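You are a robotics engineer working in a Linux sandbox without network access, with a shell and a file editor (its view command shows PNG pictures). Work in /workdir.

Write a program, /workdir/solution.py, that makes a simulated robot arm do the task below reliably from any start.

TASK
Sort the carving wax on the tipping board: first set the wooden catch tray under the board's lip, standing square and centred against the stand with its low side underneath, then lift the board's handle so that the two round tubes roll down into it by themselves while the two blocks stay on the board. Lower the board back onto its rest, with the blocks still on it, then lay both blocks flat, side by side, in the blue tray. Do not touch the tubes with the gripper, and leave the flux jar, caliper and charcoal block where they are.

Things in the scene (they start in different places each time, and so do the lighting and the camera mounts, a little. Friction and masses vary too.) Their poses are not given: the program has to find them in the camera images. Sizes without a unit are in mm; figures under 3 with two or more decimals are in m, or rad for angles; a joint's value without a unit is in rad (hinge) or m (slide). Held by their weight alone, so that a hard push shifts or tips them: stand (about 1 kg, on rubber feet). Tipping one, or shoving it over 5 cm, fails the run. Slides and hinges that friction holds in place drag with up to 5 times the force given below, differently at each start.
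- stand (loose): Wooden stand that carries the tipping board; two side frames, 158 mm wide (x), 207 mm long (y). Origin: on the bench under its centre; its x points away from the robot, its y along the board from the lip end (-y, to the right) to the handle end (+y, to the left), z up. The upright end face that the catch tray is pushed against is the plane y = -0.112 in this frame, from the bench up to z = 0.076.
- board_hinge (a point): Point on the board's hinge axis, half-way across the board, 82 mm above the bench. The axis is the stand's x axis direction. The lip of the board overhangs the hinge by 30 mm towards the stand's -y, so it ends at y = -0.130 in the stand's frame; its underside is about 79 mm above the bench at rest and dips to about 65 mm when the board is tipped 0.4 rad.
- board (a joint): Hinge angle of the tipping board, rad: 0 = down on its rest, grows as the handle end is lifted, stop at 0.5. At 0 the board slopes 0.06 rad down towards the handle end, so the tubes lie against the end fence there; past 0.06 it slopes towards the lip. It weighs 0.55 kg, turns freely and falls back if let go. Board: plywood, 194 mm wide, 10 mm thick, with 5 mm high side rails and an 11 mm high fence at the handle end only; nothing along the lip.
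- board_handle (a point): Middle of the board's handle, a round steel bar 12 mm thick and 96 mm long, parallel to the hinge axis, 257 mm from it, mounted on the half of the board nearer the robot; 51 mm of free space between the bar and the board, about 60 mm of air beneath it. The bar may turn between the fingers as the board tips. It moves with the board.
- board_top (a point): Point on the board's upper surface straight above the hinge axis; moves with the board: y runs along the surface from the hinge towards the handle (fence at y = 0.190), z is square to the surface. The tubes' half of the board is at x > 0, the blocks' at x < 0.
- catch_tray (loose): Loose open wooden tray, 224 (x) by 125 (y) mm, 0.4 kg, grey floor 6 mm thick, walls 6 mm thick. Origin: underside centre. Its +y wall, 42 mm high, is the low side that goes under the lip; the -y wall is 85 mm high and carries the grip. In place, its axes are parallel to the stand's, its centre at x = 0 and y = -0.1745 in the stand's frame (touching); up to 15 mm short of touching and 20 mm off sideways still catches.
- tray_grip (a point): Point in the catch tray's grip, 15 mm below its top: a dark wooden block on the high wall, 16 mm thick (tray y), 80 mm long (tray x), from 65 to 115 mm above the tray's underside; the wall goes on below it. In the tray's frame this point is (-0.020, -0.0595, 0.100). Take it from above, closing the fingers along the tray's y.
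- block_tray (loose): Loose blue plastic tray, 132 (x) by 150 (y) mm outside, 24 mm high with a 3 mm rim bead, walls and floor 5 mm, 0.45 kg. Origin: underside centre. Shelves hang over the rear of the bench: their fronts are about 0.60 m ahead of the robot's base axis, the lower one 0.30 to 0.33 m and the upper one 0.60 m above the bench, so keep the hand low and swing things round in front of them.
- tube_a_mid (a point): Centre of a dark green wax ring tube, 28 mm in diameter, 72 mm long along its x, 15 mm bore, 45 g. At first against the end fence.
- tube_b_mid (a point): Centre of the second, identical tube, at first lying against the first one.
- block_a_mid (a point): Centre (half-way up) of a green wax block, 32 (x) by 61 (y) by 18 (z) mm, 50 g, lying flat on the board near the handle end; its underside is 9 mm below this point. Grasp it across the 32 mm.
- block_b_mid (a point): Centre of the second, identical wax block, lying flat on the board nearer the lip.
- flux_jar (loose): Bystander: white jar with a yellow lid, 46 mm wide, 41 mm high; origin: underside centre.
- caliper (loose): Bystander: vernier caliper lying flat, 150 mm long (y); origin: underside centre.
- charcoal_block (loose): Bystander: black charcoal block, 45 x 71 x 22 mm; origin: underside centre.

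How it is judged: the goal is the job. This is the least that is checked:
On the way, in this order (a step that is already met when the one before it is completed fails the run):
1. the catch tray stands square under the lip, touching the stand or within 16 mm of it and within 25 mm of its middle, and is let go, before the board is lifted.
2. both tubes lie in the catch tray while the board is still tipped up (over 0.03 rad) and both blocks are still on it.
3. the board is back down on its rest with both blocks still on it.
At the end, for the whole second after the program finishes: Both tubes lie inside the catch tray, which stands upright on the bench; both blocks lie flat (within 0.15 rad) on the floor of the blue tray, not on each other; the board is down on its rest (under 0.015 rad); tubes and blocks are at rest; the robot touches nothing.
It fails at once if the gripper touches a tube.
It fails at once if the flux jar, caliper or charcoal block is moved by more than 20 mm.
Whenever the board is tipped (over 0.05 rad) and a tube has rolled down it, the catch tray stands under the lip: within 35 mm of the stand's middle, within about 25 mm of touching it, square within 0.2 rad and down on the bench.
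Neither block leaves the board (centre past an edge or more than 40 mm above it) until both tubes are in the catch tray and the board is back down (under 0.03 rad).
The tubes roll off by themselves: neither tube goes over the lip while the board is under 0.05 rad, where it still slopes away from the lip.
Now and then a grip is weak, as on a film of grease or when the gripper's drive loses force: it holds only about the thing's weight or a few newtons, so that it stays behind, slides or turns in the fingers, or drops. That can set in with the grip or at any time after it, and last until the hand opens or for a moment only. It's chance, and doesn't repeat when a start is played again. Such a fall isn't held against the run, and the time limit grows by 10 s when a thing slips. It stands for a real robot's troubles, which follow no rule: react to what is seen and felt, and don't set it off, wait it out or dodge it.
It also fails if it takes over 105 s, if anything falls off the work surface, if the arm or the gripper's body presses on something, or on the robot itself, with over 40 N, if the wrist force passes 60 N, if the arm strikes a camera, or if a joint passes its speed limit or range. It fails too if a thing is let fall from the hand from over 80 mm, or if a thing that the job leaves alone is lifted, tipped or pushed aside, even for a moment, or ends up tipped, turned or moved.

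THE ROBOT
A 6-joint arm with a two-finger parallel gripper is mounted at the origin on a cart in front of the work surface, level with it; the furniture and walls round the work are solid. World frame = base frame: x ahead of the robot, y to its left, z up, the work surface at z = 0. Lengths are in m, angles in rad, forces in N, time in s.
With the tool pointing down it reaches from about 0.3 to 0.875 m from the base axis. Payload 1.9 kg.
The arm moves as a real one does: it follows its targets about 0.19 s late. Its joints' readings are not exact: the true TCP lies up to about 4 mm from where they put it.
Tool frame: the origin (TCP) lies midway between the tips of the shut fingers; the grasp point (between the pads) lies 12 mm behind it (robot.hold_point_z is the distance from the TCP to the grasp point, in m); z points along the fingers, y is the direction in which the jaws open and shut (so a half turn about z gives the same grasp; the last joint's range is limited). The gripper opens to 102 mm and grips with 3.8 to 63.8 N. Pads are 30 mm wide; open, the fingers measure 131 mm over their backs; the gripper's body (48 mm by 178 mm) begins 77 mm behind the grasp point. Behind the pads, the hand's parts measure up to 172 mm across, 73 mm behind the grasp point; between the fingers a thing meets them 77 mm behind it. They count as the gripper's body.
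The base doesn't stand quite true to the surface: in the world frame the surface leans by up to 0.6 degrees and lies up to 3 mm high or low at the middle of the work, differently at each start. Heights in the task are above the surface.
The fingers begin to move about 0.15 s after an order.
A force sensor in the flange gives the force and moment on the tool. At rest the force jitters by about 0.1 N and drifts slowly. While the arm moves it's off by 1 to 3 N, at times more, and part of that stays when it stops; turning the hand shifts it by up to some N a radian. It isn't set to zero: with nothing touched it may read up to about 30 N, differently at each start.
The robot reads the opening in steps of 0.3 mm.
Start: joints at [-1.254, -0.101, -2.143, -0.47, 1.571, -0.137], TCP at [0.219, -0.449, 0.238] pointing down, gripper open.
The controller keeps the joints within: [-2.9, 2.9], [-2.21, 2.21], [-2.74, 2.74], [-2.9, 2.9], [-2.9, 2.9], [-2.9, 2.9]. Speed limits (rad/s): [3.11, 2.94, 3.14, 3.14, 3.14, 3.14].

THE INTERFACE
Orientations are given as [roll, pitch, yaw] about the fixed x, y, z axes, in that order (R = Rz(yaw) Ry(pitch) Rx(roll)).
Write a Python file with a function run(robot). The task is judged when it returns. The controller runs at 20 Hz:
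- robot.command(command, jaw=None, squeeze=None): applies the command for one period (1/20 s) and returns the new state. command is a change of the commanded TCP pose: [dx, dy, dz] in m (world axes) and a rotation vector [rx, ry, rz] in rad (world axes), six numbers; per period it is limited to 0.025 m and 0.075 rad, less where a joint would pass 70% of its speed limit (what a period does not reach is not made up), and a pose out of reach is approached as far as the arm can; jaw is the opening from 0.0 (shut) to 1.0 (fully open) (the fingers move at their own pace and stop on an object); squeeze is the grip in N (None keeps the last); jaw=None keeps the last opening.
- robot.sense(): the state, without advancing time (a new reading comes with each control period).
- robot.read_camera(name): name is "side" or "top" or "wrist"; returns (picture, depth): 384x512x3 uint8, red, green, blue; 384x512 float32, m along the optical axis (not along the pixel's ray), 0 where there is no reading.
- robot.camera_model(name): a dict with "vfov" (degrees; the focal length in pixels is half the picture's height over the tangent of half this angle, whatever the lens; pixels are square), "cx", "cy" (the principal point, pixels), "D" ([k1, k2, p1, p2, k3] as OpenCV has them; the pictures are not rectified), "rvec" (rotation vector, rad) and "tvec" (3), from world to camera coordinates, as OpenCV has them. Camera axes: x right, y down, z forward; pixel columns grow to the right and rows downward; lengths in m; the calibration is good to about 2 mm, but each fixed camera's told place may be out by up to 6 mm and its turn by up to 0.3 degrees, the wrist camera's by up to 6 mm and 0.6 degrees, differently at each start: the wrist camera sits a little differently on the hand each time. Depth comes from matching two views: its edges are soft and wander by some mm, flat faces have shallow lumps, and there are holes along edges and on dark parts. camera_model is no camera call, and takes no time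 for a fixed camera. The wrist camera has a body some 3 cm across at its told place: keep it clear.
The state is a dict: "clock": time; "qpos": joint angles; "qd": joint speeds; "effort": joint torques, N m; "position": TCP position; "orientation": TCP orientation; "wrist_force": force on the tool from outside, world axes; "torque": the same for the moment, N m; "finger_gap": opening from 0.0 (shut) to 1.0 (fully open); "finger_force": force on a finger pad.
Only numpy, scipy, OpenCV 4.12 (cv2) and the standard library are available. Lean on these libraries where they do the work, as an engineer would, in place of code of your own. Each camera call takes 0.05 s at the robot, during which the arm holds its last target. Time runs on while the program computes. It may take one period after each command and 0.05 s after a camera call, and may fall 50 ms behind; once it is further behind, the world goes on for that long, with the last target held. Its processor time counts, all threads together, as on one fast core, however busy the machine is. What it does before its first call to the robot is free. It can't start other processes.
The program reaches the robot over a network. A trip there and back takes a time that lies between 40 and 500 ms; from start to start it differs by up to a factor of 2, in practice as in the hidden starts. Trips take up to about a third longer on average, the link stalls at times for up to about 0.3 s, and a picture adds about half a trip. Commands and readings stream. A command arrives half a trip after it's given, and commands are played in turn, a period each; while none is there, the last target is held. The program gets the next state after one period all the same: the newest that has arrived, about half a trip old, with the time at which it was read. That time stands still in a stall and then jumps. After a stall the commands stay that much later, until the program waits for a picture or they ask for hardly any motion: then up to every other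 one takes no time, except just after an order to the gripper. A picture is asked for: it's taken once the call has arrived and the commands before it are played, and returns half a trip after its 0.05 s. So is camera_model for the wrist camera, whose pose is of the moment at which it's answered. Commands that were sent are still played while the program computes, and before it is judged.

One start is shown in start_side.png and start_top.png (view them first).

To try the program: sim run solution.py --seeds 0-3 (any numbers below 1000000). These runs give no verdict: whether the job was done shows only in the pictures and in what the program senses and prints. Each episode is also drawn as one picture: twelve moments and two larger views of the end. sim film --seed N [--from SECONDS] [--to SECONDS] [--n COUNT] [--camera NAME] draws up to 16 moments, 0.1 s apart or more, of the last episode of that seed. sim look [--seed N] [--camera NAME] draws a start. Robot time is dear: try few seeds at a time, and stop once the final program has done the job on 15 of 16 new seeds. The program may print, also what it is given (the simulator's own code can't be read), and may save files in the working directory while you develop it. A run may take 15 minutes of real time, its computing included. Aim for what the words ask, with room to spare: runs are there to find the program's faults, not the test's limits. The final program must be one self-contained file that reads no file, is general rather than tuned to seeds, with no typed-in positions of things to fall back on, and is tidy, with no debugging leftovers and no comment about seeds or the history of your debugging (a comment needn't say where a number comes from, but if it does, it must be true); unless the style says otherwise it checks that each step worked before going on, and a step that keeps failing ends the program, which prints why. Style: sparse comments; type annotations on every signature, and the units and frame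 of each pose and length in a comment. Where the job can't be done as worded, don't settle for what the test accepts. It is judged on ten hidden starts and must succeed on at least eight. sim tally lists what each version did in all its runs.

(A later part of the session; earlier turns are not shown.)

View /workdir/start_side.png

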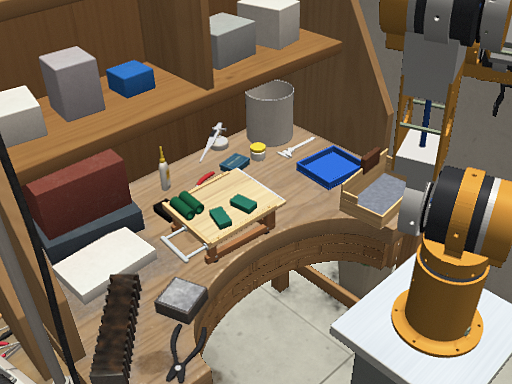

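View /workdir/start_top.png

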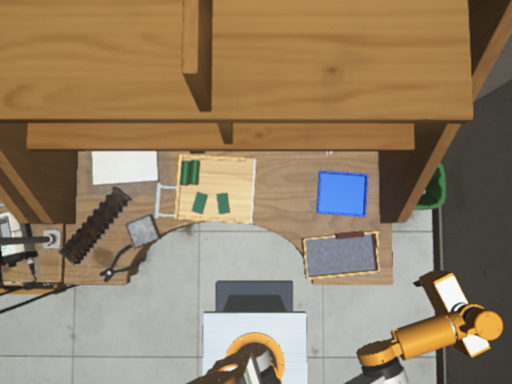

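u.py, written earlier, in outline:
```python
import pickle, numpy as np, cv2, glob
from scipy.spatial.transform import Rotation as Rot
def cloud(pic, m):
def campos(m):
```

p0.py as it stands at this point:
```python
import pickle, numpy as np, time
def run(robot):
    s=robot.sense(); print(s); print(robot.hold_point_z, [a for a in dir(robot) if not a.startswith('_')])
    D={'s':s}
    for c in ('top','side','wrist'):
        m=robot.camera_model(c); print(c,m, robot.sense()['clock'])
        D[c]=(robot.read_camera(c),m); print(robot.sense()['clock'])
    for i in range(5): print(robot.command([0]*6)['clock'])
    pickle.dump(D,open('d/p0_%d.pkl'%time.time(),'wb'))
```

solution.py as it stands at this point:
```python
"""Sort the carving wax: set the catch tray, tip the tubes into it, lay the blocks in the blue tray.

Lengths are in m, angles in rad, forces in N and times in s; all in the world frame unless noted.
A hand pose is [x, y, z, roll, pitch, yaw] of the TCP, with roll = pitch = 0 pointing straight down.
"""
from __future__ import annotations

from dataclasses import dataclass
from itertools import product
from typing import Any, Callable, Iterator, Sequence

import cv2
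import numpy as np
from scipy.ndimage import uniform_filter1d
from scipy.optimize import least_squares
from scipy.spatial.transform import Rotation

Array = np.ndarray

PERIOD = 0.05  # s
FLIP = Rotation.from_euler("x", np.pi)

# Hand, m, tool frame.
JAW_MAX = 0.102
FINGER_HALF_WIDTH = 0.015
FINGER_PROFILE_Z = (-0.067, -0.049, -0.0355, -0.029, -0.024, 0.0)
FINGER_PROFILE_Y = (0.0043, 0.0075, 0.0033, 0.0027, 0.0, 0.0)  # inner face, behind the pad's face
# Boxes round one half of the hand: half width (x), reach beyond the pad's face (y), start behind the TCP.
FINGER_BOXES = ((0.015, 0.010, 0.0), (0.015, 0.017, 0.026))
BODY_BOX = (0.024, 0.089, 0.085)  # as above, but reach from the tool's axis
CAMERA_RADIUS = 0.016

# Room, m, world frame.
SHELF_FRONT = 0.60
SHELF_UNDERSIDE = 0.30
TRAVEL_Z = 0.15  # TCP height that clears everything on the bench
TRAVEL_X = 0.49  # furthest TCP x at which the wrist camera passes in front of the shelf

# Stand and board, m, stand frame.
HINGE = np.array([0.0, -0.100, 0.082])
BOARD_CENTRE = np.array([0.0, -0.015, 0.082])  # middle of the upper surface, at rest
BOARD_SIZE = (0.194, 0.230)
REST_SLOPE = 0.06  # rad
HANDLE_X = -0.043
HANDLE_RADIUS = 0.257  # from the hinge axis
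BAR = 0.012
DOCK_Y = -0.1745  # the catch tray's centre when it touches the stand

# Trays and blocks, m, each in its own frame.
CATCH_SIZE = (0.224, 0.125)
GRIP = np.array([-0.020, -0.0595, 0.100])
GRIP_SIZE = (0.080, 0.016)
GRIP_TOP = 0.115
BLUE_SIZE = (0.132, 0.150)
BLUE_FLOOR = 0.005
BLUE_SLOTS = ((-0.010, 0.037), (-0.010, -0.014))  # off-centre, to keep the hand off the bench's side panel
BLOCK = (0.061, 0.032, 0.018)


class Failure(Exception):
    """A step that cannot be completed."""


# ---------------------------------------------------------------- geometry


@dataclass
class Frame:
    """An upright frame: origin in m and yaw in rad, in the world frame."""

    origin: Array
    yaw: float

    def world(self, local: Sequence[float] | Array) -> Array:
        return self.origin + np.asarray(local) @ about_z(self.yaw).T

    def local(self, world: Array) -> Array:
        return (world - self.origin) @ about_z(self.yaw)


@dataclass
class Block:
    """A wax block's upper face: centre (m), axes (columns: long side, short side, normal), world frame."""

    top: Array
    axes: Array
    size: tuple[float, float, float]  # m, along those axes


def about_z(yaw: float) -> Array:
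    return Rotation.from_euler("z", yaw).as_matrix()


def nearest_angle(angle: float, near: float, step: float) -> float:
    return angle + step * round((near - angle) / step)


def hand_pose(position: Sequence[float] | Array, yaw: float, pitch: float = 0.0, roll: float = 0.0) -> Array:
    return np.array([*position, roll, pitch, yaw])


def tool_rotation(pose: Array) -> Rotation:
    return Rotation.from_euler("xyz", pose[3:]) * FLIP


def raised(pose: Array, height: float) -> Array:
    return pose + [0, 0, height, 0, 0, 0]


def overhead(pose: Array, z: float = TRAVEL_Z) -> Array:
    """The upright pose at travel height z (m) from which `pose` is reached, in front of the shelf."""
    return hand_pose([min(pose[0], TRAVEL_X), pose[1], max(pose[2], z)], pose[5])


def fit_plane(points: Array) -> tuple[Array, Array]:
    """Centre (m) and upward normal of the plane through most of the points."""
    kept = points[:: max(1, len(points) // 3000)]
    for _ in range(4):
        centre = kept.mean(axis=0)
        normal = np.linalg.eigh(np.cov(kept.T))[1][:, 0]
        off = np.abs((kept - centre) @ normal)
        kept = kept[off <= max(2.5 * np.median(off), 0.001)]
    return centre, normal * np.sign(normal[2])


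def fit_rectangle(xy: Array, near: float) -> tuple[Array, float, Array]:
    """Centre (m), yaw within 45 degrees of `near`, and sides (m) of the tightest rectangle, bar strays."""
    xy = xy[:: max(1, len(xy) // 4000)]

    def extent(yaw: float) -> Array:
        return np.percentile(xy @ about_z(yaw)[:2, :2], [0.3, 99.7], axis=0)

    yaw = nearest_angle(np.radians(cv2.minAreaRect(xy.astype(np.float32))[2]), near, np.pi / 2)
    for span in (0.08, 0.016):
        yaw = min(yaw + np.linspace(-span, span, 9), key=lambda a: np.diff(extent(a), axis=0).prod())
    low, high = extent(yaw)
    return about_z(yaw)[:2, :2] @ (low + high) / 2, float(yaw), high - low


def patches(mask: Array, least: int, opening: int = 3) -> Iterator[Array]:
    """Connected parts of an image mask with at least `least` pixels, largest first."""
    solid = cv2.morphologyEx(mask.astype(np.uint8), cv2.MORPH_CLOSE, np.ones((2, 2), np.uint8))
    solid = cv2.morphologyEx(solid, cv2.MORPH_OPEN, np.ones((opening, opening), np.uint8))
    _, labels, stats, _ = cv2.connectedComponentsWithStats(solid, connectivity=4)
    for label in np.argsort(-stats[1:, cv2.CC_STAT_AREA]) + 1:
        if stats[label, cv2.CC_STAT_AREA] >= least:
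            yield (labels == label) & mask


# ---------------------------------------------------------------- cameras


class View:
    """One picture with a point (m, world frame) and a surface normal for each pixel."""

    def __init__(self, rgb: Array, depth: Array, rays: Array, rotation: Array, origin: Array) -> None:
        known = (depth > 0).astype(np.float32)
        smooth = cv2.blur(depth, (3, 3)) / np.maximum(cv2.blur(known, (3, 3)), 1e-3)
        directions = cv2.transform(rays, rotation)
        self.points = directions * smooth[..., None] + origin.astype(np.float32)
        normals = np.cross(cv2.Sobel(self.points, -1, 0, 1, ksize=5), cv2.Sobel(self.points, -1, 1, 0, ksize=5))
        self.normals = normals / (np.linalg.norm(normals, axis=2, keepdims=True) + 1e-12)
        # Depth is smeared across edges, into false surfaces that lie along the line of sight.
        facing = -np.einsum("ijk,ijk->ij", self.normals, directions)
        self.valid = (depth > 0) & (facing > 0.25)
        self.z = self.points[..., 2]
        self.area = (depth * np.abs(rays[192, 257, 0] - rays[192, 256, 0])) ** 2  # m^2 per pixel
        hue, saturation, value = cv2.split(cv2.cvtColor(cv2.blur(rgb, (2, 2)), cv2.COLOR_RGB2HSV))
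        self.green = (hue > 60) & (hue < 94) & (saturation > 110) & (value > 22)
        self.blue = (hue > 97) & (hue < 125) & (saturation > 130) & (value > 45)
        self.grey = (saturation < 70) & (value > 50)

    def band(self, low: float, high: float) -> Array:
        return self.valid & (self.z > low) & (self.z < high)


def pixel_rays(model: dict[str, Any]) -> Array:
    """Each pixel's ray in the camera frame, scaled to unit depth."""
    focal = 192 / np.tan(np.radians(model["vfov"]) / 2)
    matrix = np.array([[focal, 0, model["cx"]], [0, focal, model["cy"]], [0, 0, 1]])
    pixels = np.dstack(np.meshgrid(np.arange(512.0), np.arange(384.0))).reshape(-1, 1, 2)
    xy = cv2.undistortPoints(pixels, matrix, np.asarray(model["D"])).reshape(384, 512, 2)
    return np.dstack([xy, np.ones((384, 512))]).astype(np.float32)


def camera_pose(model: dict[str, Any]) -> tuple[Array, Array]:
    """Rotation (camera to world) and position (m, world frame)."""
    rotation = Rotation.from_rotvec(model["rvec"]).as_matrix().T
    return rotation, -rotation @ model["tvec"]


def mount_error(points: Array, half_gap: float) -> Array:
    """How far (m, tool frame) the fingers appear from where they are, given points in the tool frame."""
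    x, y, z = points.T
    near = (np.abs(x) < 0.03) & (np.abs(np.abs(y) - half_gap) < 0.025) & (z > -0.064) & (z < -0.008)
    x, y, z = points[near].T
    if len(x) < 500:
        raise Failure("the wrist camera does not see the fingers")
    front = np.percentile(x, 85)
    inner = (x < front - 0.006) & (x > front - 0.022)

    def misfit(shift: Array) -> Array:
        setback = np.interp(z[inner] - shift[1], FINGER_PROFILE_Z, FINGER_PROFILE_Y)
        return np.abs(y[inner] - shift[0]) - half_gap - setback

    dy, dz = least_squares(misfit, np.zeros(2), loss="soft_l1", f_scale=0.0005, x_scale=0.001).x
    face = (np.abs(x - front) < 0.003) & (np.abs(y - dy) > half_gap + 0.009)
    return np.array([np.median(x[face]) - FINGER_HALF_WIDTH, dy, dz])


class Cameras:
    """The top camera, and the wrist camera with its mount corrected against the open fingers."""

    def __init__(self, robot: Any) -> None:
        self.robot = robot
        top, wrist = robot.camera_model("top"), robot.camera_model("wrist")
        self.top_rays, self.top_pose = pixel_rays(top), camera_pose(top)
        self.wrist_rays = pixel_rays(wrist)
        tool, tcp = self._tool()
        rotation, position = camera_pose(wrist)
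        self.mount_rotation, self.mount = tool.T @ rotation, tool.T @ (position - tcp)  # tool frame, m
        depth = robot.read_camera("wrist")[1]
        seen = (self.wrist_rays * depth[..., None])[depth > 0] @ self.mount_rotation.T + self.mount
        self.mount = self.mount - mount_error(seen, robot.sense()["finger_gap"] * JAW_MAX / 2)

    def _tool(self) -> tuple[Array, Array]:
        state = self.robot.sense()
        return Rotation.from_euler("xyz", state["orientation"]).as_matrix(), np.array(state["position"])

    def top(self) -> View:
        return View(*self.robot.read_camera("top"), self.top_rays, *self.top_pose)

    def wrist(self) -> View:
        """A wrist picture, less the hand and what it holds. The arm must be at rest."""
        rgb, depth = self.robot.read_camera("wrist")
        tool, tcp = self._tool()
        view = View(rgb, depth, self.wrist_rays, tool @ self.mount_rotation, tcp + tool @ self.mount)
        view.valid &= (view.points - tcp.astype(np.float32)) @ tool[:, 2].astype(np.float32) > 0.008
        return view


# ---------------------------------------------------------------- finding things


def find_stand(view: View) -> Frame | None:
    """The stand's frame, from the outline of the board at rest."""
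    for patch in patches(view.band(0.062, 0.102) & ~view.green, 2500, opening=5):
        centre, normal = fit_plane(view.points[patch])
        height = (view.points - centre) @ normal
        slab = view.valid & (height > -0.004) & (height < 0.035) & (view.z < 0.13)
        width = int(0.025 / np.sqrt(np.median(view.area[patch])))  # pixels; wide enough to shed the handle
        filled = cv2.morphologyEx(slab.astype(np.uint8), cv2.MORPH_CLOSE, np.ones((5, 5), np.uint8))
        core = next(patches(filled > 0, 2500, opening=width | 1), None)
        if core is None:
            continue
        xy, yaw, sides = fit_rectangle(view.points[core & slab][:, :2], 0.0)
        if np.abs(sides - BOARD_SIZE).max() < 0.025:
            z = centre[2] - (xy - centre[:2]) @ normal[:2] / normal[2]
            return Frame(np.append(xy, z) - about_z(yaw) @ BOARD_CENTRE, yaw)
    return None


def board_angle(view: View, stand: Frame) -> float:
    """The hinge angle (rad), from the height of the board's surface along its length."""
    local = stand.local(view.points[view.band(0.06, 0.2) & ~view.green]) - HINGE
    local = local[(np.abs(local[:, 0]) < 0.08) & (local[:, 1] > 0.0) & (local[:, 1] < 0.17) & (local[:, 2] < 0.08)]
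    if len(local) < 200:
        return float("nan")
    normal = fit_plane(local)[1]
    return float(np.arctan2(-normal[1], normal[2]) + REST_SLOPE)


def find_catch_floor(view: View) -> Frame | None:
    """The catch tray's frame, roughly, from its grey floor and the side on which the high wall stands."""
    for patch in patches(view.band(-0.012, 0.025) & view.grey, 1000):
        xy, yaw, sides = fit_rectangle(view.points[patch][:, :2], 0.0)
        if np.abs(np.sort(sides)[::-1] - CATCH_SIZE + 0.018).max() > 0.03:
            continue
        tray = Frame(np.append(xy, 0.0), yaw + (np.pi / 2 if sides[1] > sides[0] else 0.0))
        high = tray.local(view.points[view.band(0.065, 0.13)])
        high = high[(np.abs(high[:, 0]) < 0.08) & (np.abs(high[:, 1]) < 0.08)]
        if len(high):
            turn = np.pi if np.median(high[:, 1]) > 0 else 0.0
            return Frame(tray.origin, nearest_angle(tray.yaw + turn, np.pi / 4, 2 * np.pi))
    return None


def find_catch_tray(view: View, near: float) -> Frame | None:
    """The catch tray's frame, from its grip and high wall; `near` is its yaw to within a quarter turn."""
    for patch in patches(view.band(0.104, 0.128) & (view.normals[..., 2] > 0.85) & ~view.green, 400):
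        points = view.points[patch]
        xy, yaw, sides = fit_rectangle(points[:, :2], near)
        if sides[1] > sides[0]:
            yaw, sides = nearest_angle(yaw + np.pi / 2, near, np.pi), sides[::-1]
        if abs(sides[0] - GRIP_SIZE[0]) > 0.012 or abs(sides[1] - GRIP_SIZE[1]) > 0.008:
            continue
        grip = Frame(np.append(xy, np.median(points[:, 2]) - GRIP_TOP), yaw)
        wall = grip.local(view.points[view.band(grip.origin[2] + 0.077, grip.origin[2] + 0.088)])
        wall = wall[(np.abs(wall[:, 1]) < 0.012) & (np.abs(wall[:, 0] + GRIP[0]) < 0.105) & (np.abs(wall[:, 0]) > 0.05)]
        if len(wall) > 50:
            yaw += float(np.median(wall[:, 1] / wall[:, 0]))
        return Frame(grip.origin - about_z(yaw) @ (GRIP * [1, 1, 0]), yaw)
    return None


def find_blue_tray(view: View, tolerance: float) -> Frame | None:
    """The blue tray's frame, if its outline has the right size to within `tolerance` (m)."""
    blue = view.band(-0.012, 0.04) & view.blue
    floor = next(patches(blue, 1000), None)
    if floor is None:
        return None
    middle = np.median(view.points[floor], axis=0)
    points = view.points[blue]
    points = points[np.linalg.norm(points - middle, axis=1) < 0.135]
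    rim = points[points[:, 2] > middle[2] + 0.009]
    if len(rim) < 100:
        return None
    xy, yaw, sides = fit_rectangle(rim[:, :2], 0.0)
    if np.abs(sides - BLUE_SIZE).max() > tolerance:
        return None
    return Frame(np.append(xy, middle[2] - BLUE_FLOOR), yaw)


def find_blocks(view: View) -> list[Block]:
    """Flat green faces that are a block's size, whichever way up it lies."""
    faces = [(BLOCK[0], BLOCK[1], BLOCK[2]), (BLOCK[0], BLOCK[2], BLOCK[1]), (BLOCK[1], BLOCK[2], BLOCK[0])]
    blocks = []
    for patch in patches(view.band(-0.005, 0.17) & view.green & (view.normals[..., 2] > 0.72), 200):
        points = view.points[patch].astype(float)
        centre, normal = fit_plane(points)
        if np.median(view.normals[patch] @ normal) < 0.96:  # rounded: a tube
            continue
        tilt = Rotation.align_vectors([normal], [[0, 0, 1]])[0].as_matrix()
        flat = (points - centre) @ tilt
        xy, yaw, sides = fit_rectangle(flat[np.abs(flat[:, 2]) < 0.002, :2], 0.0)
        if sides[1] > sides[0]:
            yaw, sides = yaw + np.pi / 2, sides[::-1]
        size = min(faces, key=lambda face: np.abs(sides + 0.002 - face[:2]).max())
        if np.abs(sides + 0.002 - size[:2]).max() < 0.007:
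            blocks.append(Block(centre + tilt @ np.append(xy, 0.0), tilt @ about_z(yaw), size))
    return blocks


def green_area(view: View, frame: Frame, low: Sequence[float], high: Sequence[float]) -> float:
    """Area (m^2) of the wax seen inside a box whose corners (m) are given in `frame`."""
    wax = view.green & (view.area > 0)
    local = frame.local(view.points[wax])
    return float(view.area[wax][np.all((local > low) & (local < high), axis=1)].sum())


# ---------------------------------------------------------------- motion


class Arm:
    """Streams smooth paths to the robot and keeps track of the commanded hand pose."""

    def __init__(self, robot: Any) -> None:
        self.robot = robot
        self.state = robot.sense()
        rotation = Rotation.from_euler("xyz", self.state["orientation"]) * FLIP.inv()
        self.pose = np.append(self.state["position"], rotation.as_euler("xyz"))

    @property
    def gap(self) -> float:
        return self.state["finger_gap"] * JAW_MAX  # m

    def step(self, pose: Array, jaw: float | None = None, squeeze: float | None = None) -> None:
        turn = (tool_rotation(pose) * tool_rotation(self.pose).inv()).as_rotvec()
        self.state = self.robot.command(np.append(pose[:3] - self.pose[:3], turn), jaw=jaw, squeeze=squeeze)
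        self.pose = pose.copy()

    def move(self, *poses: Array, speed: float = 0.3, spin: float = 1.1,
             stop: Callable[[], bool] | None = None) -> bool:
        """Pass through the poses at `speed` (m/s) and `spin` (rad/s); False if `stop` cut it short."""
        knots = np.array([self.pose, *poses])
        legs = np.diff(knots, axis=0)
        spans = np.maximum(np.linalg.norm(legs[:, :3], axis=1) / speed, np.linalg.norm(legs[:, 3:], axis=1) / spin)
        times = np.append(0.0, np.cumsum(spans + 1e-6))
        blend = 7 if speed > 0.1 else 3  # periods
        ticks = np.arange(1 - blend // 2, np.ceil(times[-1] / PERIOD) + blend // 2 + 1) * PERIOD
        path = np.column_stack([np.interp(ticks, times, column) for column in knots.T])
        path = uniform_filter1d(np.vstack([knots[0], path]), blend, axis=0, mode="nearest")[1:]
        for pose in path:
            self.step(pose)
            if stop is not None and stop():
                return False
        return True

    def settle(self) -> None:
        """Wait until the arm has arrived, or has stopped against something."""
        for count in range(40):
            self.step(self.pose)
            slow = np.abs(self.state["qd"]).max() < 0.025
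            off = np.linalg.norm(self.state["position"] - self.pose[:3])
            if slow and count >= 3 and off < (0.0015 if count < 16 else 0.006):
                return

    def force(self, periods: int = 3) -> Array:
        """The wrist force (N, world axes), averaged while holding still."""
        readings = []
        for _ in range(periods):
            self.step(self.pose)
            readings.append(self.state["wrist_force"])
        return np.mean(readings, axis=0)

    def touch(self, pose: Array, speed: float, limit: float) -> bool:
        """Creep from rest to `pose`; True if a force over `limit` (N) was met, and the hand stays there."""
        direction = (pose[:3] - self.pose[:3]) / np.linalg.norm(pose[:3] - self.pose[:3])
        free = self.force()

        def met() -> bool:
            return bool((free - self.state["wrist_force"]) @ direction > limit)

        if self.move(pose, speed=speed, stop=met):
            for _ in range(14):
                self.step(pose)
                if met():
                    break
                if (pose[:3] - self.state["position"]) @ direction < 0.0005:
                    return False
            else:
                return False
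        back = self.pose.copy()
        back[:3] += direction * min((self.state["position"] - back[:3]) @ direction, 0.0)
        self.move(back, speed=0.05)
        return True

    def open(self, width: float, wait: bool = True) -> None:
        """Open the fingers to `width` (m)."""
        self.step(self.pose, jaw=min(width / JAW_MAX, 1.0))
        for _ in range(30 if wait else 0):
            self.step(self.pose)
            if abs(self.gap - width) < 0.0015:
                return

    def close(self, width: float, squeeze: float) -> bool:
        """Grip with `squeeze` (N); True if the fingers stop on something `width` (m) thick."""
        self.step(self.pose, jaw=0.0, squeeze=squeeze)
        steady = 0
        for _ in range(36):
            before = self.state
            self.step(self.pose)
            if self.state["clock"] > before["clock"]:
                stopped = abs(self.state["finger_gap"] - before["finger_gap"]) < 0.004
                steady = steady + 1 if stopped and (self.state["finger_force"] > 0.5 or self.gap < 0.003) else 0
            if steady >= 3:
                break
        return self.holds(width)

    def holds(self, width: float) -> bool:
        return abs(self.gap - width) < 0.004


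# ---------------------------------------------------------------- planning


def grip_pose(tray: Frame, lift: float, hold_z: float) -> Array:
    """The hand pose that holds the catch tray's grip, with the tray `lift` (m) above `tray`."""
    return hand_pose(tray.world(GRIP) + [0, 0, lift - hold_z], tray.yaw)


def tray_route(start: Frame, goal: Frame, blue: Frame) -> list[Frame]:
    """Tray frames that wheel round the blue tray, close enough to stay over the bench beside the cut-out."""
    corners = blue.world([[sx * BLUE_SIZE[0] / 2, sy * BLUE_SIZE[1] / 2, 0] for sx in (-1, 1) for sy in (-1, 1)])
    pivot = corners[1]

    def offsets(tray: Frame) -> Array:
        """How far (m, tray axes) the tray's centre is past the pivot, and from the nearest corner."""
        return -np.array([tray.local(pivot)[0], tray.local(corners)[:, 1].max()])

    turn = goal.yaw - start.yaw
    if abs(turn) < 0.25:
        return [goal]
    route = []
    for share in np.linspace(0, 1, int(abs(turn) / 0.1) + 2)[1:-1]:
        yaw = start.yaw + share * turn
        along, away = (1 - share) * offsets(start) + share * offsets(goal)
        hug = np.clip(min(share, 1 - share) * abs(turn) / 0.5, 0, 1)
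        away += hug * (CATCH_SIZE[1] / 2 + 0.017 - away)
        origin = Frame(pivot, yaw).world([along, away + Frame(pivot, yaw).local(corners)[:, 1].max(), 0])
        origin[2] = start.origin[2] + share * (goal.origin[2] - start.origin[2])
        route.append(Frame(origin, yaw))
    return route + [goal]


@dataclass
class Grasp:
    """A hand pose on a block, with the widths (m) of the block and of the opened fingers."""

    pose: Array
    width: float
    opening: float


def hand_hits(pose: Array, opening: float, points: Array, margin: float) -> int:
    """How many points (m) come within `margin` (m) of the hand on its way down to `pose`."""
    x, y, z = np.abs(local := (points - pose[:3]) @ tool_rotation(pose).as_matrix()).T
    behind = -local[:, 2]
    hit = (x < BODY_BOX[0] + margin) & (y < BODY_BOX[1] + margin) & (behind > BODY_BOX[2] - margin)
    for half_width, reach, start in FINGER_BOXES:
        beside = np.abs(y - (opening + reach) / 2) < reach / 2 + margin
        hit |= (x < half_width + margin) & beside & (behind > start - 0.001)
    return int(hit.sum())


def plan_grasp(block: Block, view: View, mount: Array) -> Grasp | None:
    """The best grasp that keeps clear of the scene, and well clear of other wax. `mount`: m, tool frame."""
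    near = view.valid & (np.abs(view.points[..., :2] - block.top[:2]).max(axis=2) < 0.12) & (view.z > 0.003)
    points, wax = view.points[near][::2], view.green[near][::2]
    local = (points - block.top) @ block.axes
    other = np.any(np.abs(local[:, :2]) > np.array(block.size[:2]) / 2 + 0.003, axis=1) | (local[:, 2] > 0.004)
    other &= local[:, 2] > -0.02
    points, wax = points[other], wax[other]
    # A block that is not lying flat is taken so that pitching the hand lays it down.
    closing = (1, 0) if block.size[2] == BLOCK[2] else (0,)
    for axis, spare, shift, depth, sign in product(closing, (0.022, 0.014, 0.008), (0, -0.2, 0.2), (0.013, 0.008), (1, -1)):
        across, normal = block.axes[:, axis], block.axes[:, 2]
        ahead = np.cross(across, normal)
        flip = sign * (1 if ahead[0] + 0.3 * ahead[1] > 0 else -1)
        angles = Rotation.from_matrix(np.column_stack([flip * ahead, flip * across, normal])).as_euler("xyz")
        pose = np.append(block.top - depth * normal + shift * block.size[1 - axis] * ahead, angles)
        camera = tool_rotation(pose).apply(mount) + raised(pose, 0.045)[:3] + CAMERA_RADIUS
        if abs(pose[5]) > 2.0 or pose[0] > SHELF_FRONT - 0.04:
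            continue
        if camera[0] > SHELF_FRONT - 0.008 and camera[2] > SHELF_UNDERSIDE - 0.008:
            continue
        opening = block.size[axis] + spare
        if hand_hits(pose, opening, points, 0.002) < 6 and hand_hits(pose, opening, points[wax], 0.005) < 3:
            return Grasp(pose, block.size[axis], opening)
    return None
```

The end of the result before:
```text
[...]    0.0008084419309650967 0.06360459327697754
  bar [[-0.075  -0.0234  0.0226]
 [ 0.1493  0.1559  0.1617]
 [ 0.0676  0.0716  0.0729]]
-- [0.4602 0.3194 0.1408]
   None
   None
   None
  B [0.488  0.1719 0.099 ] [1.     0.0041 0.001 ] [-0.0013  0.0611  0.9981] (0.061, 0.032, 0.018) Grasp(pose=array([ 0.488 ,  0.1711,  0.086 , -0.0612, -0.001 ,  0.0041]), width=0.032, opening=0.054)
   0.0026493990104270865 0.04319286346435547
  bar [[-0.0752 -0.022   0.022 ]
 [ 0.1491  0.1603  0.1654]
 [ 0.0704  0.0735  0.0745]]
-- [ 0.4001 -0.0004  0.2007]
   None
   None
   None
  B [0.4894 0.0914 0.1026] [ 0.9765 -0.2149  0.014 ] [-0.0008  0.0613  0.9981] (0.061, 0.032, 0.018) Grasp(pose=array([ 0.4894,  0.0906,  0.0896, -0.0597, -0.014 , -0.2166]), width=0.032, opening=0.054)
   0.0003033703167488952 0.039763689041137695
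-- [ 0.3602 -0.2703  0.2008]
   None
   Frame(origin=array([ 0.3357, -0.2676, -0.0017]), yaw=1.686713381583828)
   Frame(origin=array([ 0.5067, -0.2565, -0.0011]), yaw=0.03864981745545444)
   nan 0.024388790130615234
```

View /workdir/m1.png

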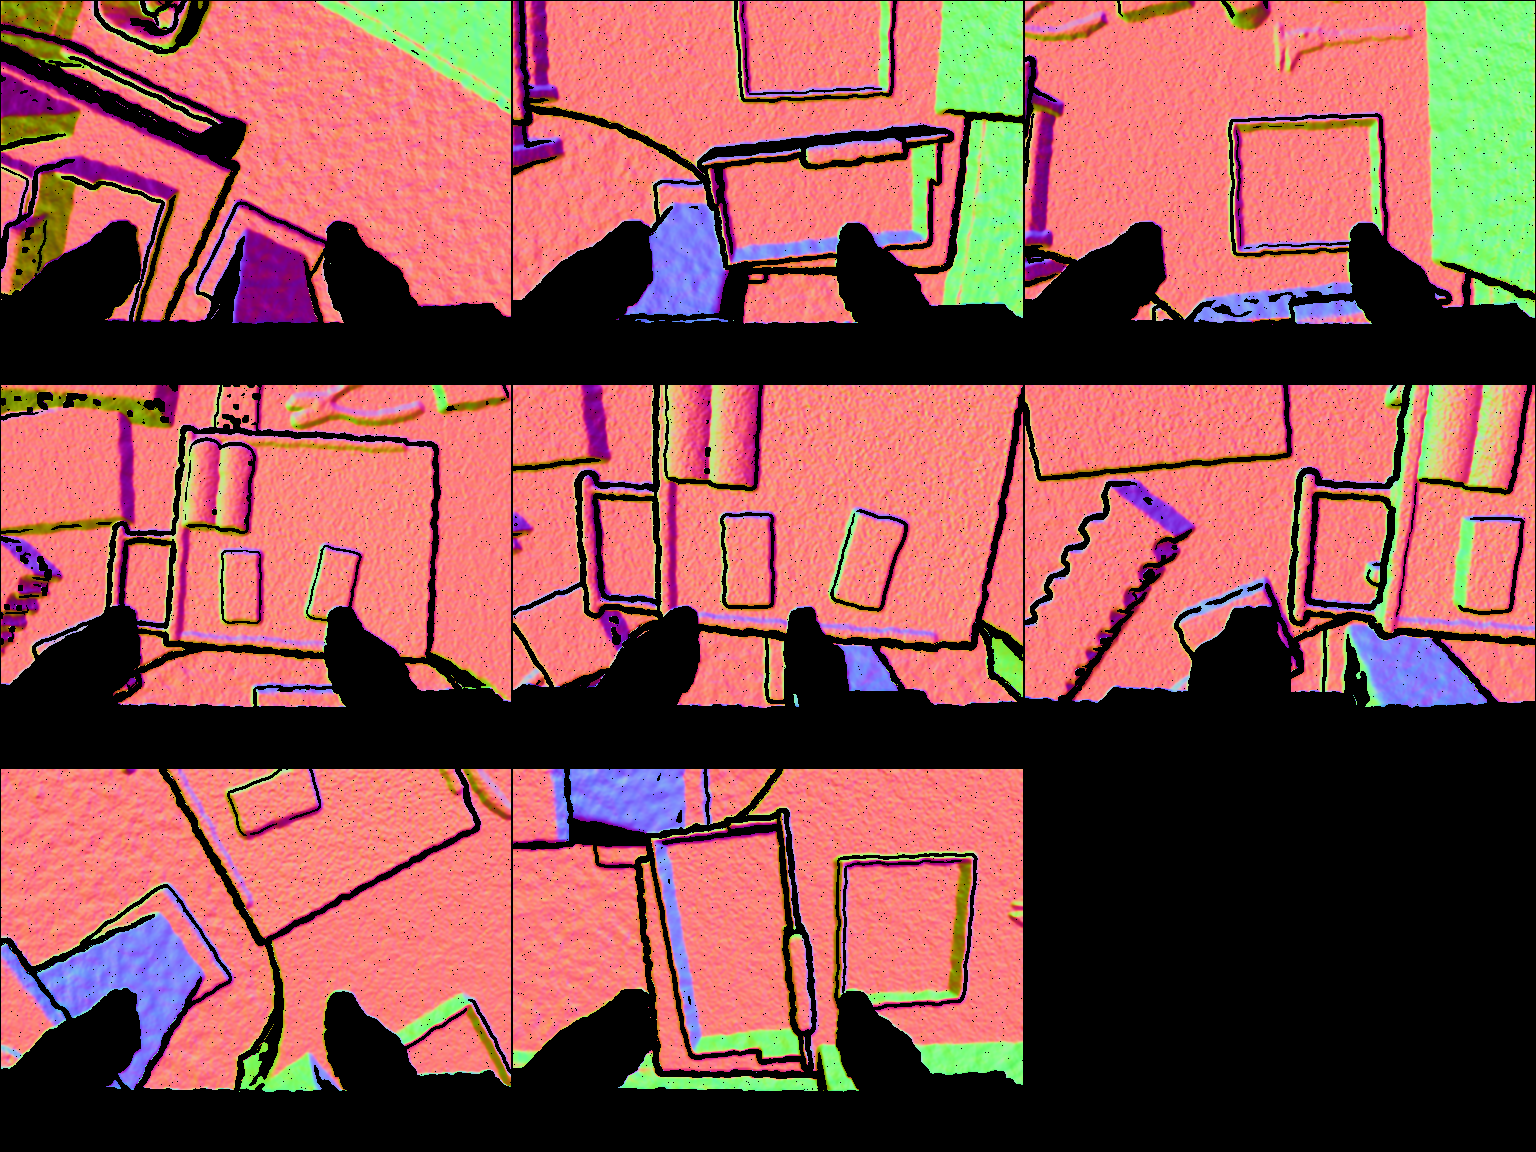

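```bash
cd /workdir; python3 - <<'E'
s=open('solution.py').read()
s=s.replace("HANDLE_X = -0.043\n","HANDLE_X = -0.033  # where the bar is taken\n")
s=s.replace("BLOCK = (0.061, 0.032, 0.018)\n","""BLOCK = (0.061, 0.032, 0.018)
TUBE_AREA = 0.072 * 0.028  # m^2, seen from above

CARRY_LIFT = 0.010  # m; low, so that a slipping tray just sits down on the bench
TIP_ANGLES = (0.22, 0.27, 0.32, 0.37)  # rad, tried in turn until the tubes have gone
HANDLE_PITCH = -0.15  # rad; leans the wrist camera away from the shelf
""")
s=s.replace("def find_stand(view: View) -> Frame | None:\n    \"\"\"The stand's frame, from the outline of the board at rest.\"\"\"","def find_stand(view: View, tolerance: float) -> Frame | None:\n    \"\"\"The stand's frame, if the resting board's outline has the right size to within `tolerance` (m).\"\"\"")
s=s.replace("BOARD_SIZE).max() < 0.025","BOARD_SIZE).max() < tolerance")
s=s.replace('''def raised(pose: Array, height: float) -> Array:
    return pose + [0, 0, height, 0, 0, 0]


def overhead(pose: Array, z: float = TRAVEL_Z) -> Array:
    """The upright pose at travel height z (m) from which `pose` is reached, in front of the shelf."""
    return hand_pose([min(pose[0], TRAVEL_X), pose[1], max(pose[2], z)], pose[5])
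''','''def raised(pose: Array, height: float) -> Array:
    return pose + [0, 0, height, 0, 0, 0]


def backed(pose: Array, distance: float) -> Array:
    """The pose drawn back along the fingers by `distance` (m)."""
    return pose - np.append(tool_rotation(pose).apply([0, 0, distance]), np.zeros(3))


def way_out(pose: Array, clear: float) -> list[Array]:
    """Poses that draw back by `clear` (m), come out from under the shelf and rise to travel height."""
    free = backed(pose, clear)
    x, y, z = min(free[0], TRAVEL_X), free[1], free[2]
    return [free, np.append([x, y, max(z, 0.10)], pose[3:]), hand_pose([x, y, max(z, TRAVEL_Z)], pose[5])]
''')
s=s.replace('''def find_catch_floor(''','''def find_bar(view: View, stand: Frame) -> Frame | None:
    """The stand's frame, shifted in its y and z to agree with where the handle's bar is seen."""
    expected = bar_point(0.0)
    local = stand.local(view.points[view.band(0.05, 0.09) & view.grey]) - expected
    local = local[np.all(np.abs(local) < [0.025, 0.025, 0.015], axis=1)]
    if len(local) < 100:
        return None
    top = np.percentile(local[:, 2], 90)
    ridge = local[local[:, 2] > top - 0.002]
    return Frame(stand.world([0.0, np.median(ridge[:, 1]), top - BAR / 2]), stand.yaw)


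def bar_point(angle: float) -> Array:
    """Where the bar is taken (m, stand frame) at a hinge angle (rad)."""
    return HINGE + Rotation.from_euler("x", angle - REST_SLOPE).apply([HANDLE_X, HANDLE_RADIUS, 0.0])


def find_catch_floor(''')
s=s.replace('''def tray_route(''','''def handle_pose(stand: Frame, angle: float, hold_z: float) -> Array:
    """The hand pose that holds the bar at a hinge angle (rad), turned with the board."""
    turn = Rotation.from_euler("ZXY", [stand.yaw, angle, HANDLE_PITCH])
    return np.append(stand.world(bar_point(angle)) - turn.apply([0, 0, hold_z + 0.002]), turn.as_euler("xyz"))


def tray_route(''')
i=s.index("@dataclass\nclass Grasp")
s=s[:i]+'''@dataclass
class Grasp:
    """A hand pose on a block, with the widths (m) of the block and of the opened fingers."""

    block: Block
    pose: Array
    width: float
    opening: float

    def release_pose(self, spot: Array, yaw: float, pitch: float = 0.0) -> Array:
        """The hand pose at which the block, centred over `spot` (m), just touches that level."""
        signs = np.array(list(product((-0.5, 0.5), (-0.5, 0.5), (-1.0, 0.0))))
        corners = self.block.top + (signs * self.block.size) @ self.block.axes.T - self.pose[:3]
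        turned = (tool_rotation(hand_pose(spot, yaw, pitch)) * tool_rotation(self.pose).inv()).apply(corners)
        return hand_pose(spot - [*turned[:, :2].mean(axis=0), turned[:, 2].min()], yaw, pitch)


def hand_hits(pose: Array, opening: float, points: Array, margin: float) -> int:
    """How many points (m) come within `margin` (m) of the hand on its way in to `pose`."""
    local = (points - pose[:3]) @ tool_rotation(pose).as_matrix()
    x, y, behind = np.abs(local[:, 0]), np.abs(local[:, 1]), -local[:, 2]
    hit = (x < BODY_BOX[0] + margin) & (y < BODY_BOX[1] + margin) & (behind > BODY_BOX[2] - margin)
    for half_width, reach, start in FINGER_BOXES:
        beside = np.abs(y - (opening + reach) / 2) < reach / 2 + margin
        hit |= (x < half_width + margin) & beside & (behind > start - 0.001)
    return int(hit.sum())


def clears_shelf(pose: Array, mount: Array) -> bool:
    """Whether the wrist, and the camera at `mount` (m, tool frame), stay clear of the lower shelf."""
    parts = pose[:3] + tool_rotation(pose).apply([mount, WRIST_TOP]) + [[CAMERA_RADIUS], [WRIST_RADIUS]]
    return bool(np.all((parts[:, 0] < SHELF_FRONT - 0.008) | (parts[:, 2] < SHELF_UNDERSIDE - 0.008)))


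def plan_grasp(block: Block, view: View, mount: Array) -> Grasp | None:
    """The best grasp that keeps clear of the scene, and well clear of other wax. `mount`: m, tool frame."""
    near = view.valid & (np.abs(view.points[..., :2] - block.top[:2]).max(axis=2) < 0.15)
    points, wax = view.points[near][::2], view.green[near][::2]
    local = (points - block.top) @ block.axes
    own = np.all(np.abs(local[:, :2]) < np.array(block.size[:2]) / 2 + 0.004, axis=1) & (local[:, 2] < 0.004)
    other = ~own & (local[:, 2] > -0.015)
    points, wax = points[other], wax[other]
    # A block that is not lying flat is taken so that pitching the hand lays it down.
    closing = (1, 0) if block.size[2] == BLOCK[2] else (0,)
    choices = product((0.013, 0.009), closing, (0.022, 0.014, 0.008), (0.0, -0.2, 0.2), (1, -1))
    for depth, axis, spare, shift, sign in choices:
        across, normal = block.axes[:, axis], block.axes[:, 2]
        ahead = np.cross(across, normal)
        flip = sign if ahead[0] + 0.3 * ahead[1] > 0 else -sign
        turn = Rotation.from_matrix(np.column_stack([flip * ahead, flip * across, normal]))
        position = block.top - depth * normal + shift * block.size[1 - axis] * flip * ahead
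        pose, opening = np.append(position, turn.as_euler("xyz")), block.size[axis] + spare
        if abs(pose[5]) > 2.0 or not clears_shelf(backed(pose, BLOCK_CLEAR), mount):
            continue
        if hand_hits(pose, opening, points, 0.002) < 6 and hand_hits(pose, opening, points[wax], 0.005) < 3:
            return Grasp(block, pose, block.size[axis], opening)
    return None


# ---------------------------------------------------------------- the job


def first_found(find: Callable[[], Frame | None], name: str) -> Frame:
    for _ in range(3):
        frame = find()
        if frame is not None:
            return frame
    raise Failure(f"cannot see the {name}")


class Job:
    """The steps of the task, with the latest known frames of the stand and the two trays."""

    def __init__(self, robot: Any) -> None:
        self.arm = Arm(robot)
        self.cameras = Cameras(robot)
        self.hold_z: float = robot.hold_point_z  # m
        views = [self.cameras.top()]

        def from_above(find: Callable[[View], Frame | None], name: str) -> Frame:
            return find(views[0]) or first_found(lambda: find(self.cameras.top()), name)

        self.stand = from_above(lambda view: find_stand(view, 0.035), "board")
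        self.catch = from_above(find_catch_floor, "catch tray")
        self.blue = from_above(lambda view: find_blue_tray(view, 0.025), "blue tray")

    def go(self, *poses: Array) -> None:
        self.arm.move(*poses)
        self.arm.settle()

    def reach(self, *poses: Array) -> bool:
        """Move in from rest, slowly on the last leg; False if the hand bumps into something."""
        free = self.arm.force(2)

        def bumped() -> bool:
            return bool(np.linalg.norm(self.arm.state["wrist_force"] - free) > 10.0)

        if len(poses) > 1 and not self.arm.move(*poses[:-1], speed=0.15, stop=bumped):
            return False
        if not self.arm.move(poses[-1], speed=0.06, stop=bumped):
            return False
        self.arm.settle()
        return not bumped()

    def let_go(self, width: float, clear: float) -> None:
        """Open to `width` (m), draw back by `clear` (m) and rise to travel height."""
        self.arm.open(width)
        self.arm.move(*way_out(self.arm.pose, clear), speed=0.15)

    def measure_stand(self) -> None:
        over_tray = hand_pose([*self.catch.origin[:2] + [0.03, 0.0], 0.22], -0.5)
        self.go(over_tray, hand_pose(self.stand.world([-0.075, -0.005, 0.21]), self.stand.yaw, -0.3))
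        self.stand = first_found(lambda: find_stand(self.cameras.wrist(), 0.012), "board from close by")

    # Catch tray

    def set_catch_tray(self) -> None:
        for attempt in range(5):
            self.measure_catch_tray()
            if self.docked():
                return
            if attempt < 4:
                self.carry_catch_tray()
        raise Failure("the catch tray could not be set against the stand")

    def measure_catch_tray(self) -> None:
        self.arm.open(0.08, wait=False)
        above = way_out(grip_pose(self.catch, 0.0, self.hold_z), 0.0)[-1]
        self.go(raised(above, 0.02))
        view = self.cameras.wrist()
        self.blue = find_blue_tray(view, 0.006) or self.blue
        self.catch = find_catch_tray(view, self.catch.yaw) or self.search_catch_tray()

    def search_catch_tray(self) -> Frame:
        """Find a tray that was left behind: from the top camera, then from close by."""
        self.go(hand_pose(self.stand.world([-0.12, 0.10, 0.18]), 0.0))
        rough = first_found(lambda: find_catch_floor(self.cameras.top()), "catch tray")
        self.go(raised(way_out(grip_pose(rough, 0.0, self.hold_z), 0.0)[-1], 0.02))
        return first_found(lambda: find_catch_tray(self.cameras.wrist(), rough.yaw), "catch tray's grip")

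    def docked(self) -> bool:
        x, y, _ = self.stand.local(self.catch.origin)
        skew = self.catch.yaw - self.stand.yaw
        print(f"catch tray: {x * 1000:.0f} mm off centre, {(DOCK_Y - y) * 1000:.0f} mm short, {skew:.2f} rad askew")
        return abs(x) < 0.010 and abs(DOCK_Y - y) < 0.007 and abs(skew) < 0.05

    def carry_catch_tray(self) -> None:
        """One attempt at moving the tray to the stand. It ends with the hand open, above the tray."""
        arm, thickness = self.arm, GRIP_SIZE[1]

        def dock(short: float) -> Frame:
            return Frame(self.stand.world([0.0, DOCK_Y - short, 0.0]), self.stand.yaw)

        def slipped() -> bool:
            return not arm.holds(thickness)

        grasp = grip_pose(self.catch, 0.0, self.hold_z)
        arm.open(0.05, wait=False)
        if self.reach(*way_out(grasp, 0.005)[:0:-1], grasp) and arm.close(thickness, 60.0):
            route = [grip_pose(tray, CARRY_LIFT, self.hold_z) for tray in tray_route(self.catch, dock(0.02), self.blue)]
            arrived = (arm.move(raised(grasp, CARRY_LIFT), speed=0.04, stop=slipped)
                       and arm.move(*route, speed=0.12, spin=0.6, stop=slipped)
                       and arm.move(grip_pose(dock(0.005), 0.006, self.hold_z), speed=0.04, stop=slipped))
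            arm.settle()
            if arrived and not slipped():
                arm.touch(grip_pose(dock(-0.003), 0.006, self.hold_z), 0.007, 2.5)
                arm.touch(raised(arm.pose, -0.009), 0.012, 3.0)
            else:
                print("the catch tray slipped")
            self.catch = Frame(arm.pose[:3] - about_z(arm.pose[5]) @ GRIP + [0, 0, self.hold_z], arm.pose[5])
        self.let_go(0.05, 0.005)

    # Board

    def tip_board(self) -> None:
        for _ in range(4):
            if self.take_handle() and self.roll_tubes():
                self.lower_board()
                return
            print("the handle slipped")
            self.lower_board()
        raise Failure("the handle could not be held")

    def take_handle(self) -> bool:
        self.arm.open(0.045, wait=False)
        self.go(raised(handle_pose(self.stand, 0.0, self.hold_z), 0.095))
        self.stand = first_found(lambda: find_bar(self.cameras.wrist(), self.stand), "handle")
        grasp = handle_pose(self.stand, 0.0, self.hold_z)
        return self.reach(raised(grasp, 0.03), grasp) and self.arm.close(BAR, 25.0)

    def swing(self, angle: float, speed: float) -> bool:
        """Take the handle along its arc to a hinge angle (rad) at `speed` (m/s); False if it slips."""
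        angles = np.linspace(self.arm.pose[3], angle, 8)[1:]
        poses = [handle_pose(self.stand, step, self.hold_z) for step in angles]
        return self.arm.move(*poses, speed=speed, stop=lambda: not self.arm.holds(BAR))

    def roll_tubes(self) -> bool:
        """Tip the board no further than it takes; False if the handle slips first."""
        for angle in TIP_ANGLES:
            if not self.swing(angle, 0.05):
                return False
            for _ in range(2):
                self.arm.force(14)
                if not self.arm.holds(BAR):
                    return False
                if self.tubes_caught(self.cameras.top()):
                    self.arm.force(10)
                    return self.arm.holds(BAR)
        self.lower_board()
        raise Failure("the tubes did not roll into the catch tray")

    def tubes_caught(self, view: View) -> bool:
        on_board = green_area(view, self.stand, (0.01, -0.125, 0.065), (0.11, 0.11, 0.22))
        in_tray = green_area(view, self.catch, (-0.115, -0.065, -0.01), (0.115, 0.065, 0.06))
        return on_board < 0.3 * TUBE_AREA and in_tray > 0.9 * TUBE_AREA

    def lower_board(self) -> None:
        if self.arm.holds(BAR) and self.swing(0.06, 0.05):
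            self.arm.settle()
            self.arm.touch(handle_pose(self.stand, -0.008, self.hold_z), 0.015, 4.0)
        self.arm.open(0.045)
        self.arm.move(raised(self.arm.pose, max(TRAVEL_Z - self.arm.pose[2], 0.03)), speed=0.15)

    # Blocks

    def viewpoint(self, point: Array) -> Array:
        """The hand pose from which `point` (m) is seen just ahead of the fingers."""
        return hand_pose([min(point[0] - 0.045, TRAVEL_X), max(point[1], self.blue.origin[1]) + 0.017, 0.16], 0.0)

    def look_at(self, point: Array) -> View:
        self.arm.open(0.09, wait=False)
        self.go(self.viewpoint(point))
        return self.cameras.wrist()

    def check_board(self, view: View) -> None:
        if not abs(board_angle(view, self.stand)) < 0.02:
            raise Failure("the board is not back on its rest")

    def in_blue_tray(self, block: Block) -> bool:
        x, y, z = self.blue.local(block.top)
        inside = abs(x) < BLUE_SIZE[0] / 2 and abs(y) < BLUE_SIZE[1] / 2
        return inside and abs(z - BLUE_FLOOR - BLOCK[2]) < 0.006 and block.axes[2, 2] > np.cos(0.1)

    def in_slot(self, block: Block) -> bool:
        off = np.abs(self.blue.local(block.top)[:2] - BLUE_SLOTS)
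        aligned = abs(block.axes[:, 0] @ about_z(self.blue.yaw)[:, 0]) > np.cos(0.25)
        return self.in_blue_tray(block) and aligned and bool(np.any(np.all(off < [0.025, 0.010], axis=1)))

    def next_grasp(self, view: View) -> Grasp | None:
        """A grasp on a block that is still to be laid, the one furthest to the right first."""
        for block in sorted(find_blocks(view), key=lambda found: found.top[1]):
            grasp = None if self.in_slot(block) else plan_grasp(block, view, self.cameras.mount)
            if grasp is not None:
                return grasp
        return None

    def search_blocks(self) -> Grasp | None:
        """Look along the bench, nearest place first, for a block that is still to be laid."""
        places = [self.stand.world([-0.04, 0.0, 0.0]), self.catch.world([-0.02, 0.0, 0.0]),
                  self.blue.origin, self.blue.world([-0.15, 0.0, 0.0])]
        for place in sorted(places, key=lambda point: np.linalg.norm(self.viewpoint(point) - self.arm.pose)):
            for block in find_blocks(self.look_at(place)):
                grasp = None if self.in_slot(block) else self.next_grasp(self.look_at(block.top))
                if grasp is not None:
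                    return grasp
        return None

    def sort_blocks(self) -> None:
        board = self.stand.world([-0.04, 0.0, 0.0])
        view = self.look_at(board)
        self.check_board(view)
        if len(find_blocks(view)) < 2:
            print("only part of the wax is clearly seen on the board")
        for _ in range(7):
            grasp = self.next_grasp(view) or self.search_blocks()
            if grasp is None:
                break
            if not self.pick(grasp) or not self.put_down(grasp):
                print("a block slipped")
                self.let_go(grasp.opening, 0.0)
                self.arm.force(6)
                view = self.look_at(self.arm.pose[:3] + [0.02, 0.03, 0.0])
                continue
            if grasp.block.size[2] == BLOCK[2]:
                view = self.look_at(self.blue.origin)
                if sum(self.in_slot(block) for block in find_blocks(view)) == 2:
                    return
                if self.next_grasp(view) is not None:
                    continue
            view = self.look_at(board)
        if sum(self.in_blue_tray(block) for block in find_blocks(self.look_at(self.blue.origin))) < 2:
            raise Failure("the blocks could not both be laid in the blue tray")

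    def pick(self, grasp: Grasp) -> bool:
        arm, out = self.arm, way_out(grasp.pose, BLOCK_CLEAR)
        arm.open(grasp.opening, wait=False)
        if self.reach(*out[::-1], grasp.pose) and arm.close(grasp.width, 20.0):
            if arm.move(*out, speed=0.12, stop=lambda: not arm.holds(grasp.width)):
                return True
        arm.open(grasp.opening)
        arm.move(*(pose for pose in out if pose[2] > arm.pose[2]), arm.pose.clip(out[-1], out[-1]), speed=0.15)
        return False

    def put_down(self, grasp: Grasp) -> bool:
        """Lay the held block in the blue tray, or topple it on the board if it is not flat; False if lost."""
        arm = self.arm

        def slipped() -> bool:
            return arm.gap < BLOCK[2] - 0.004

        if grasp.block.size[2] == BLOCK[2]:
            if not arm.move(self.viewpoint(self.blue.origin), speed=0.25, stop=slipped):
                return False
            arm.settle()
            view = self.cameras.wrist()
            self.blue = find_blue_tray(view, 0.006) or self.blue
            x, y = min(BLUE_SLOTS, key=lambda slot: round(1e4 * green_area(
                view, self.blue, (slot[0] - 0.035, slot[1] - 0.026, 0.0), (slot[0] + 0.035, slot[1] + 0.026, 0.04))))
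            yaw = self.blue.yaw + (0.0 if grasp.width == BLOCK[1] else np.pi / 2)
            pose = grasp.release_pose(self.blue.world([x, y, BLUE_FLOOR]), yaw)
        else:
            pose = grasp.release_pose(self.stand.world([-0.03, -0.07, 0.085]), self.stand.yaw, -0.7)
        if not arm.move(*way_out(pose, BLOCK_CLEAR)[::-1], raised(pose, 0.014), speed=0.15, stop=slipped):
            return False
        arm.settle()
        arm.touch(raised(pose, -0.002), 0.018, 2.0)
        self.let_go(max(arm.gap, grasp.width) + 0.006, BLOCK_CLEAR)
        return True

    def check_tubes(self) -> None:
        if not self.tubes_caught(self.cameras.top()):
            raise Failure("the tubes are no longer seen in the catch tray")


def run(robot: Any) -> None:
    try:
        job = Job(robot)
        job.measure_stand()
        job.set_catch_tray()
        job.tip_board()
        job.sort_blocks()
        job.check_tubes()
        print("done: tubes in the catch tray, board down, blocks in the blue tray")
    except Failure as failure:
        print(f"stopped: {failure}")
'''
s=s.replace("CAMERA_RADIUS = 0.016\n","CAMERA_RADIUS = 0.016\nWRIST_TOP = (0.0, 0.0, -0.27)\nWRIST_RADIUS = 0.032\n")
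s=s.replace("TIP_ANGLES =","BLOCK_CLEAR = 0.035  # m, drawn straight back from a block before moving off\nTIP_ANGLES =")
s=s.replace("arm.move(*(pose for pose in out if pose[2] > arm.pose[2]), arm.pose.clip(out[-1], out[-1]), speed=0.15)","arm.move(*(pose for pose in out[:-1] if pose[2] > arm.pose[2]), out[-1], speed=0.15)")
open('solution.py','w').write(s)
E
cat > mkdev.py <<'E'
src=open('solution.py').read()
open('dev.py','w').write(src.replace("def run(robot","def _run(robot")+'''

import pickle, time, traceback, sys
class Log:
    def __init__(s,r): s.r=r; s.hold_point_z=r.hold_point_z; s.L=[]; s.S=[]; s.M={}
    def sense(s): return s.r.sense()
    def camera_model(s,n): m=s.r.camera_model(n); s.M[n]=(m,s.r.sense()); return m
    def read_camera(s,n): p=s.r.read_camera(n); s.S.append((n,p,s.r.sense())); return p
    def command(s,c,jaw=None,squeeze=None):
        st=s.r.command(c,jaw=jaw,squeeze=squeeze); f=sys._getframe(1); a=f.f_locals['pose'].copy(); names=[]
        while f and len(names)<5: names.append(f.f_code.co_name); f=f.f_back
        s.L.append((a,st,jaw,'<'.join(names[1:]))); return st
def run(robot):
    g=Log(robot)
    def wrap(cls,n):
        f=getattr(cls,n)
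        def w(self,*a,**k):
            r=f(self,*a,**k)
            if n=='__init__': g.job=self
            print('%.1f'%robot.sense()['clock'],n,r if isinstance(r,(bool,np.bool_)) else ''); return r
        setattr(cls,n,w)
    for n in '__init__ measure_stand carry_catch_tray take_handle roll_tubes lower_board pick put_down search_blocks'.split(): wrap(Job,n)
    wrap(Arm,'touch')
    try: _run(g)
    except Exception: traceback.print_exc(file=sys.stdout)
    j=g.job; np.set_printoptions(precision=4,suppress=True)
    print(j.stand,j.blue,j.cameras.mount)
    n='d/r_%d_%d.pkl'%(time.time(),j.stand.origin[1]*1e5); print(n)
    pickle.dump((g.L,g.S,g.M,[(f.origin,f.yaw) for f in (j.stand,j.catch,j.blue)]),open(n,'wb'))
''')
E
cat > t2.py <<'E'
from u import *
import solution as s
np.set_printoptions(precision=4,suppress=True,linewidth=200)
S,L=pickle.load(open(glob.glob('d/p1*')[0],'rb'))
D=pickle.load(open(glob.glob('d/p0*')[0],'rb'))
ims=[]
for pic,m in (D['top'],S[1][1:3]):
    v=s.View(*pic,s.pixel_rays(m),*s.camera_pose(m));st,c,b=s.find_stand(v,.03),s.find_catch_floor(v),s.find_blue_tray(v,.02)
    im,_=ortho(cloud(pic,m),pic[0],.15,.7,-.45,.3,sz=4)
    px=lambda p:(int((.3-p[1])*1000),int((.7-p[0])*1000))
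    for t in [c]+s.tray_route(c,s.Frame(st.world([0,s.DOCK_Y-.02,0]),st.yaw),b):
        cv2.polylines(im,[np.array([px(t.world([x*.112,y*.0625,0])) for x,y in((1,1),(1,-1),(-1,-1),(-1,1))])],True,(0,0,255));cv2.circle(im,px(t.origin),2,(255,255,255),-1)
    ims.append(im)
cv2.imwrite('m1.png',np.hstack(ims))
E
python3 t2.py
```

View /workdir/m1.png

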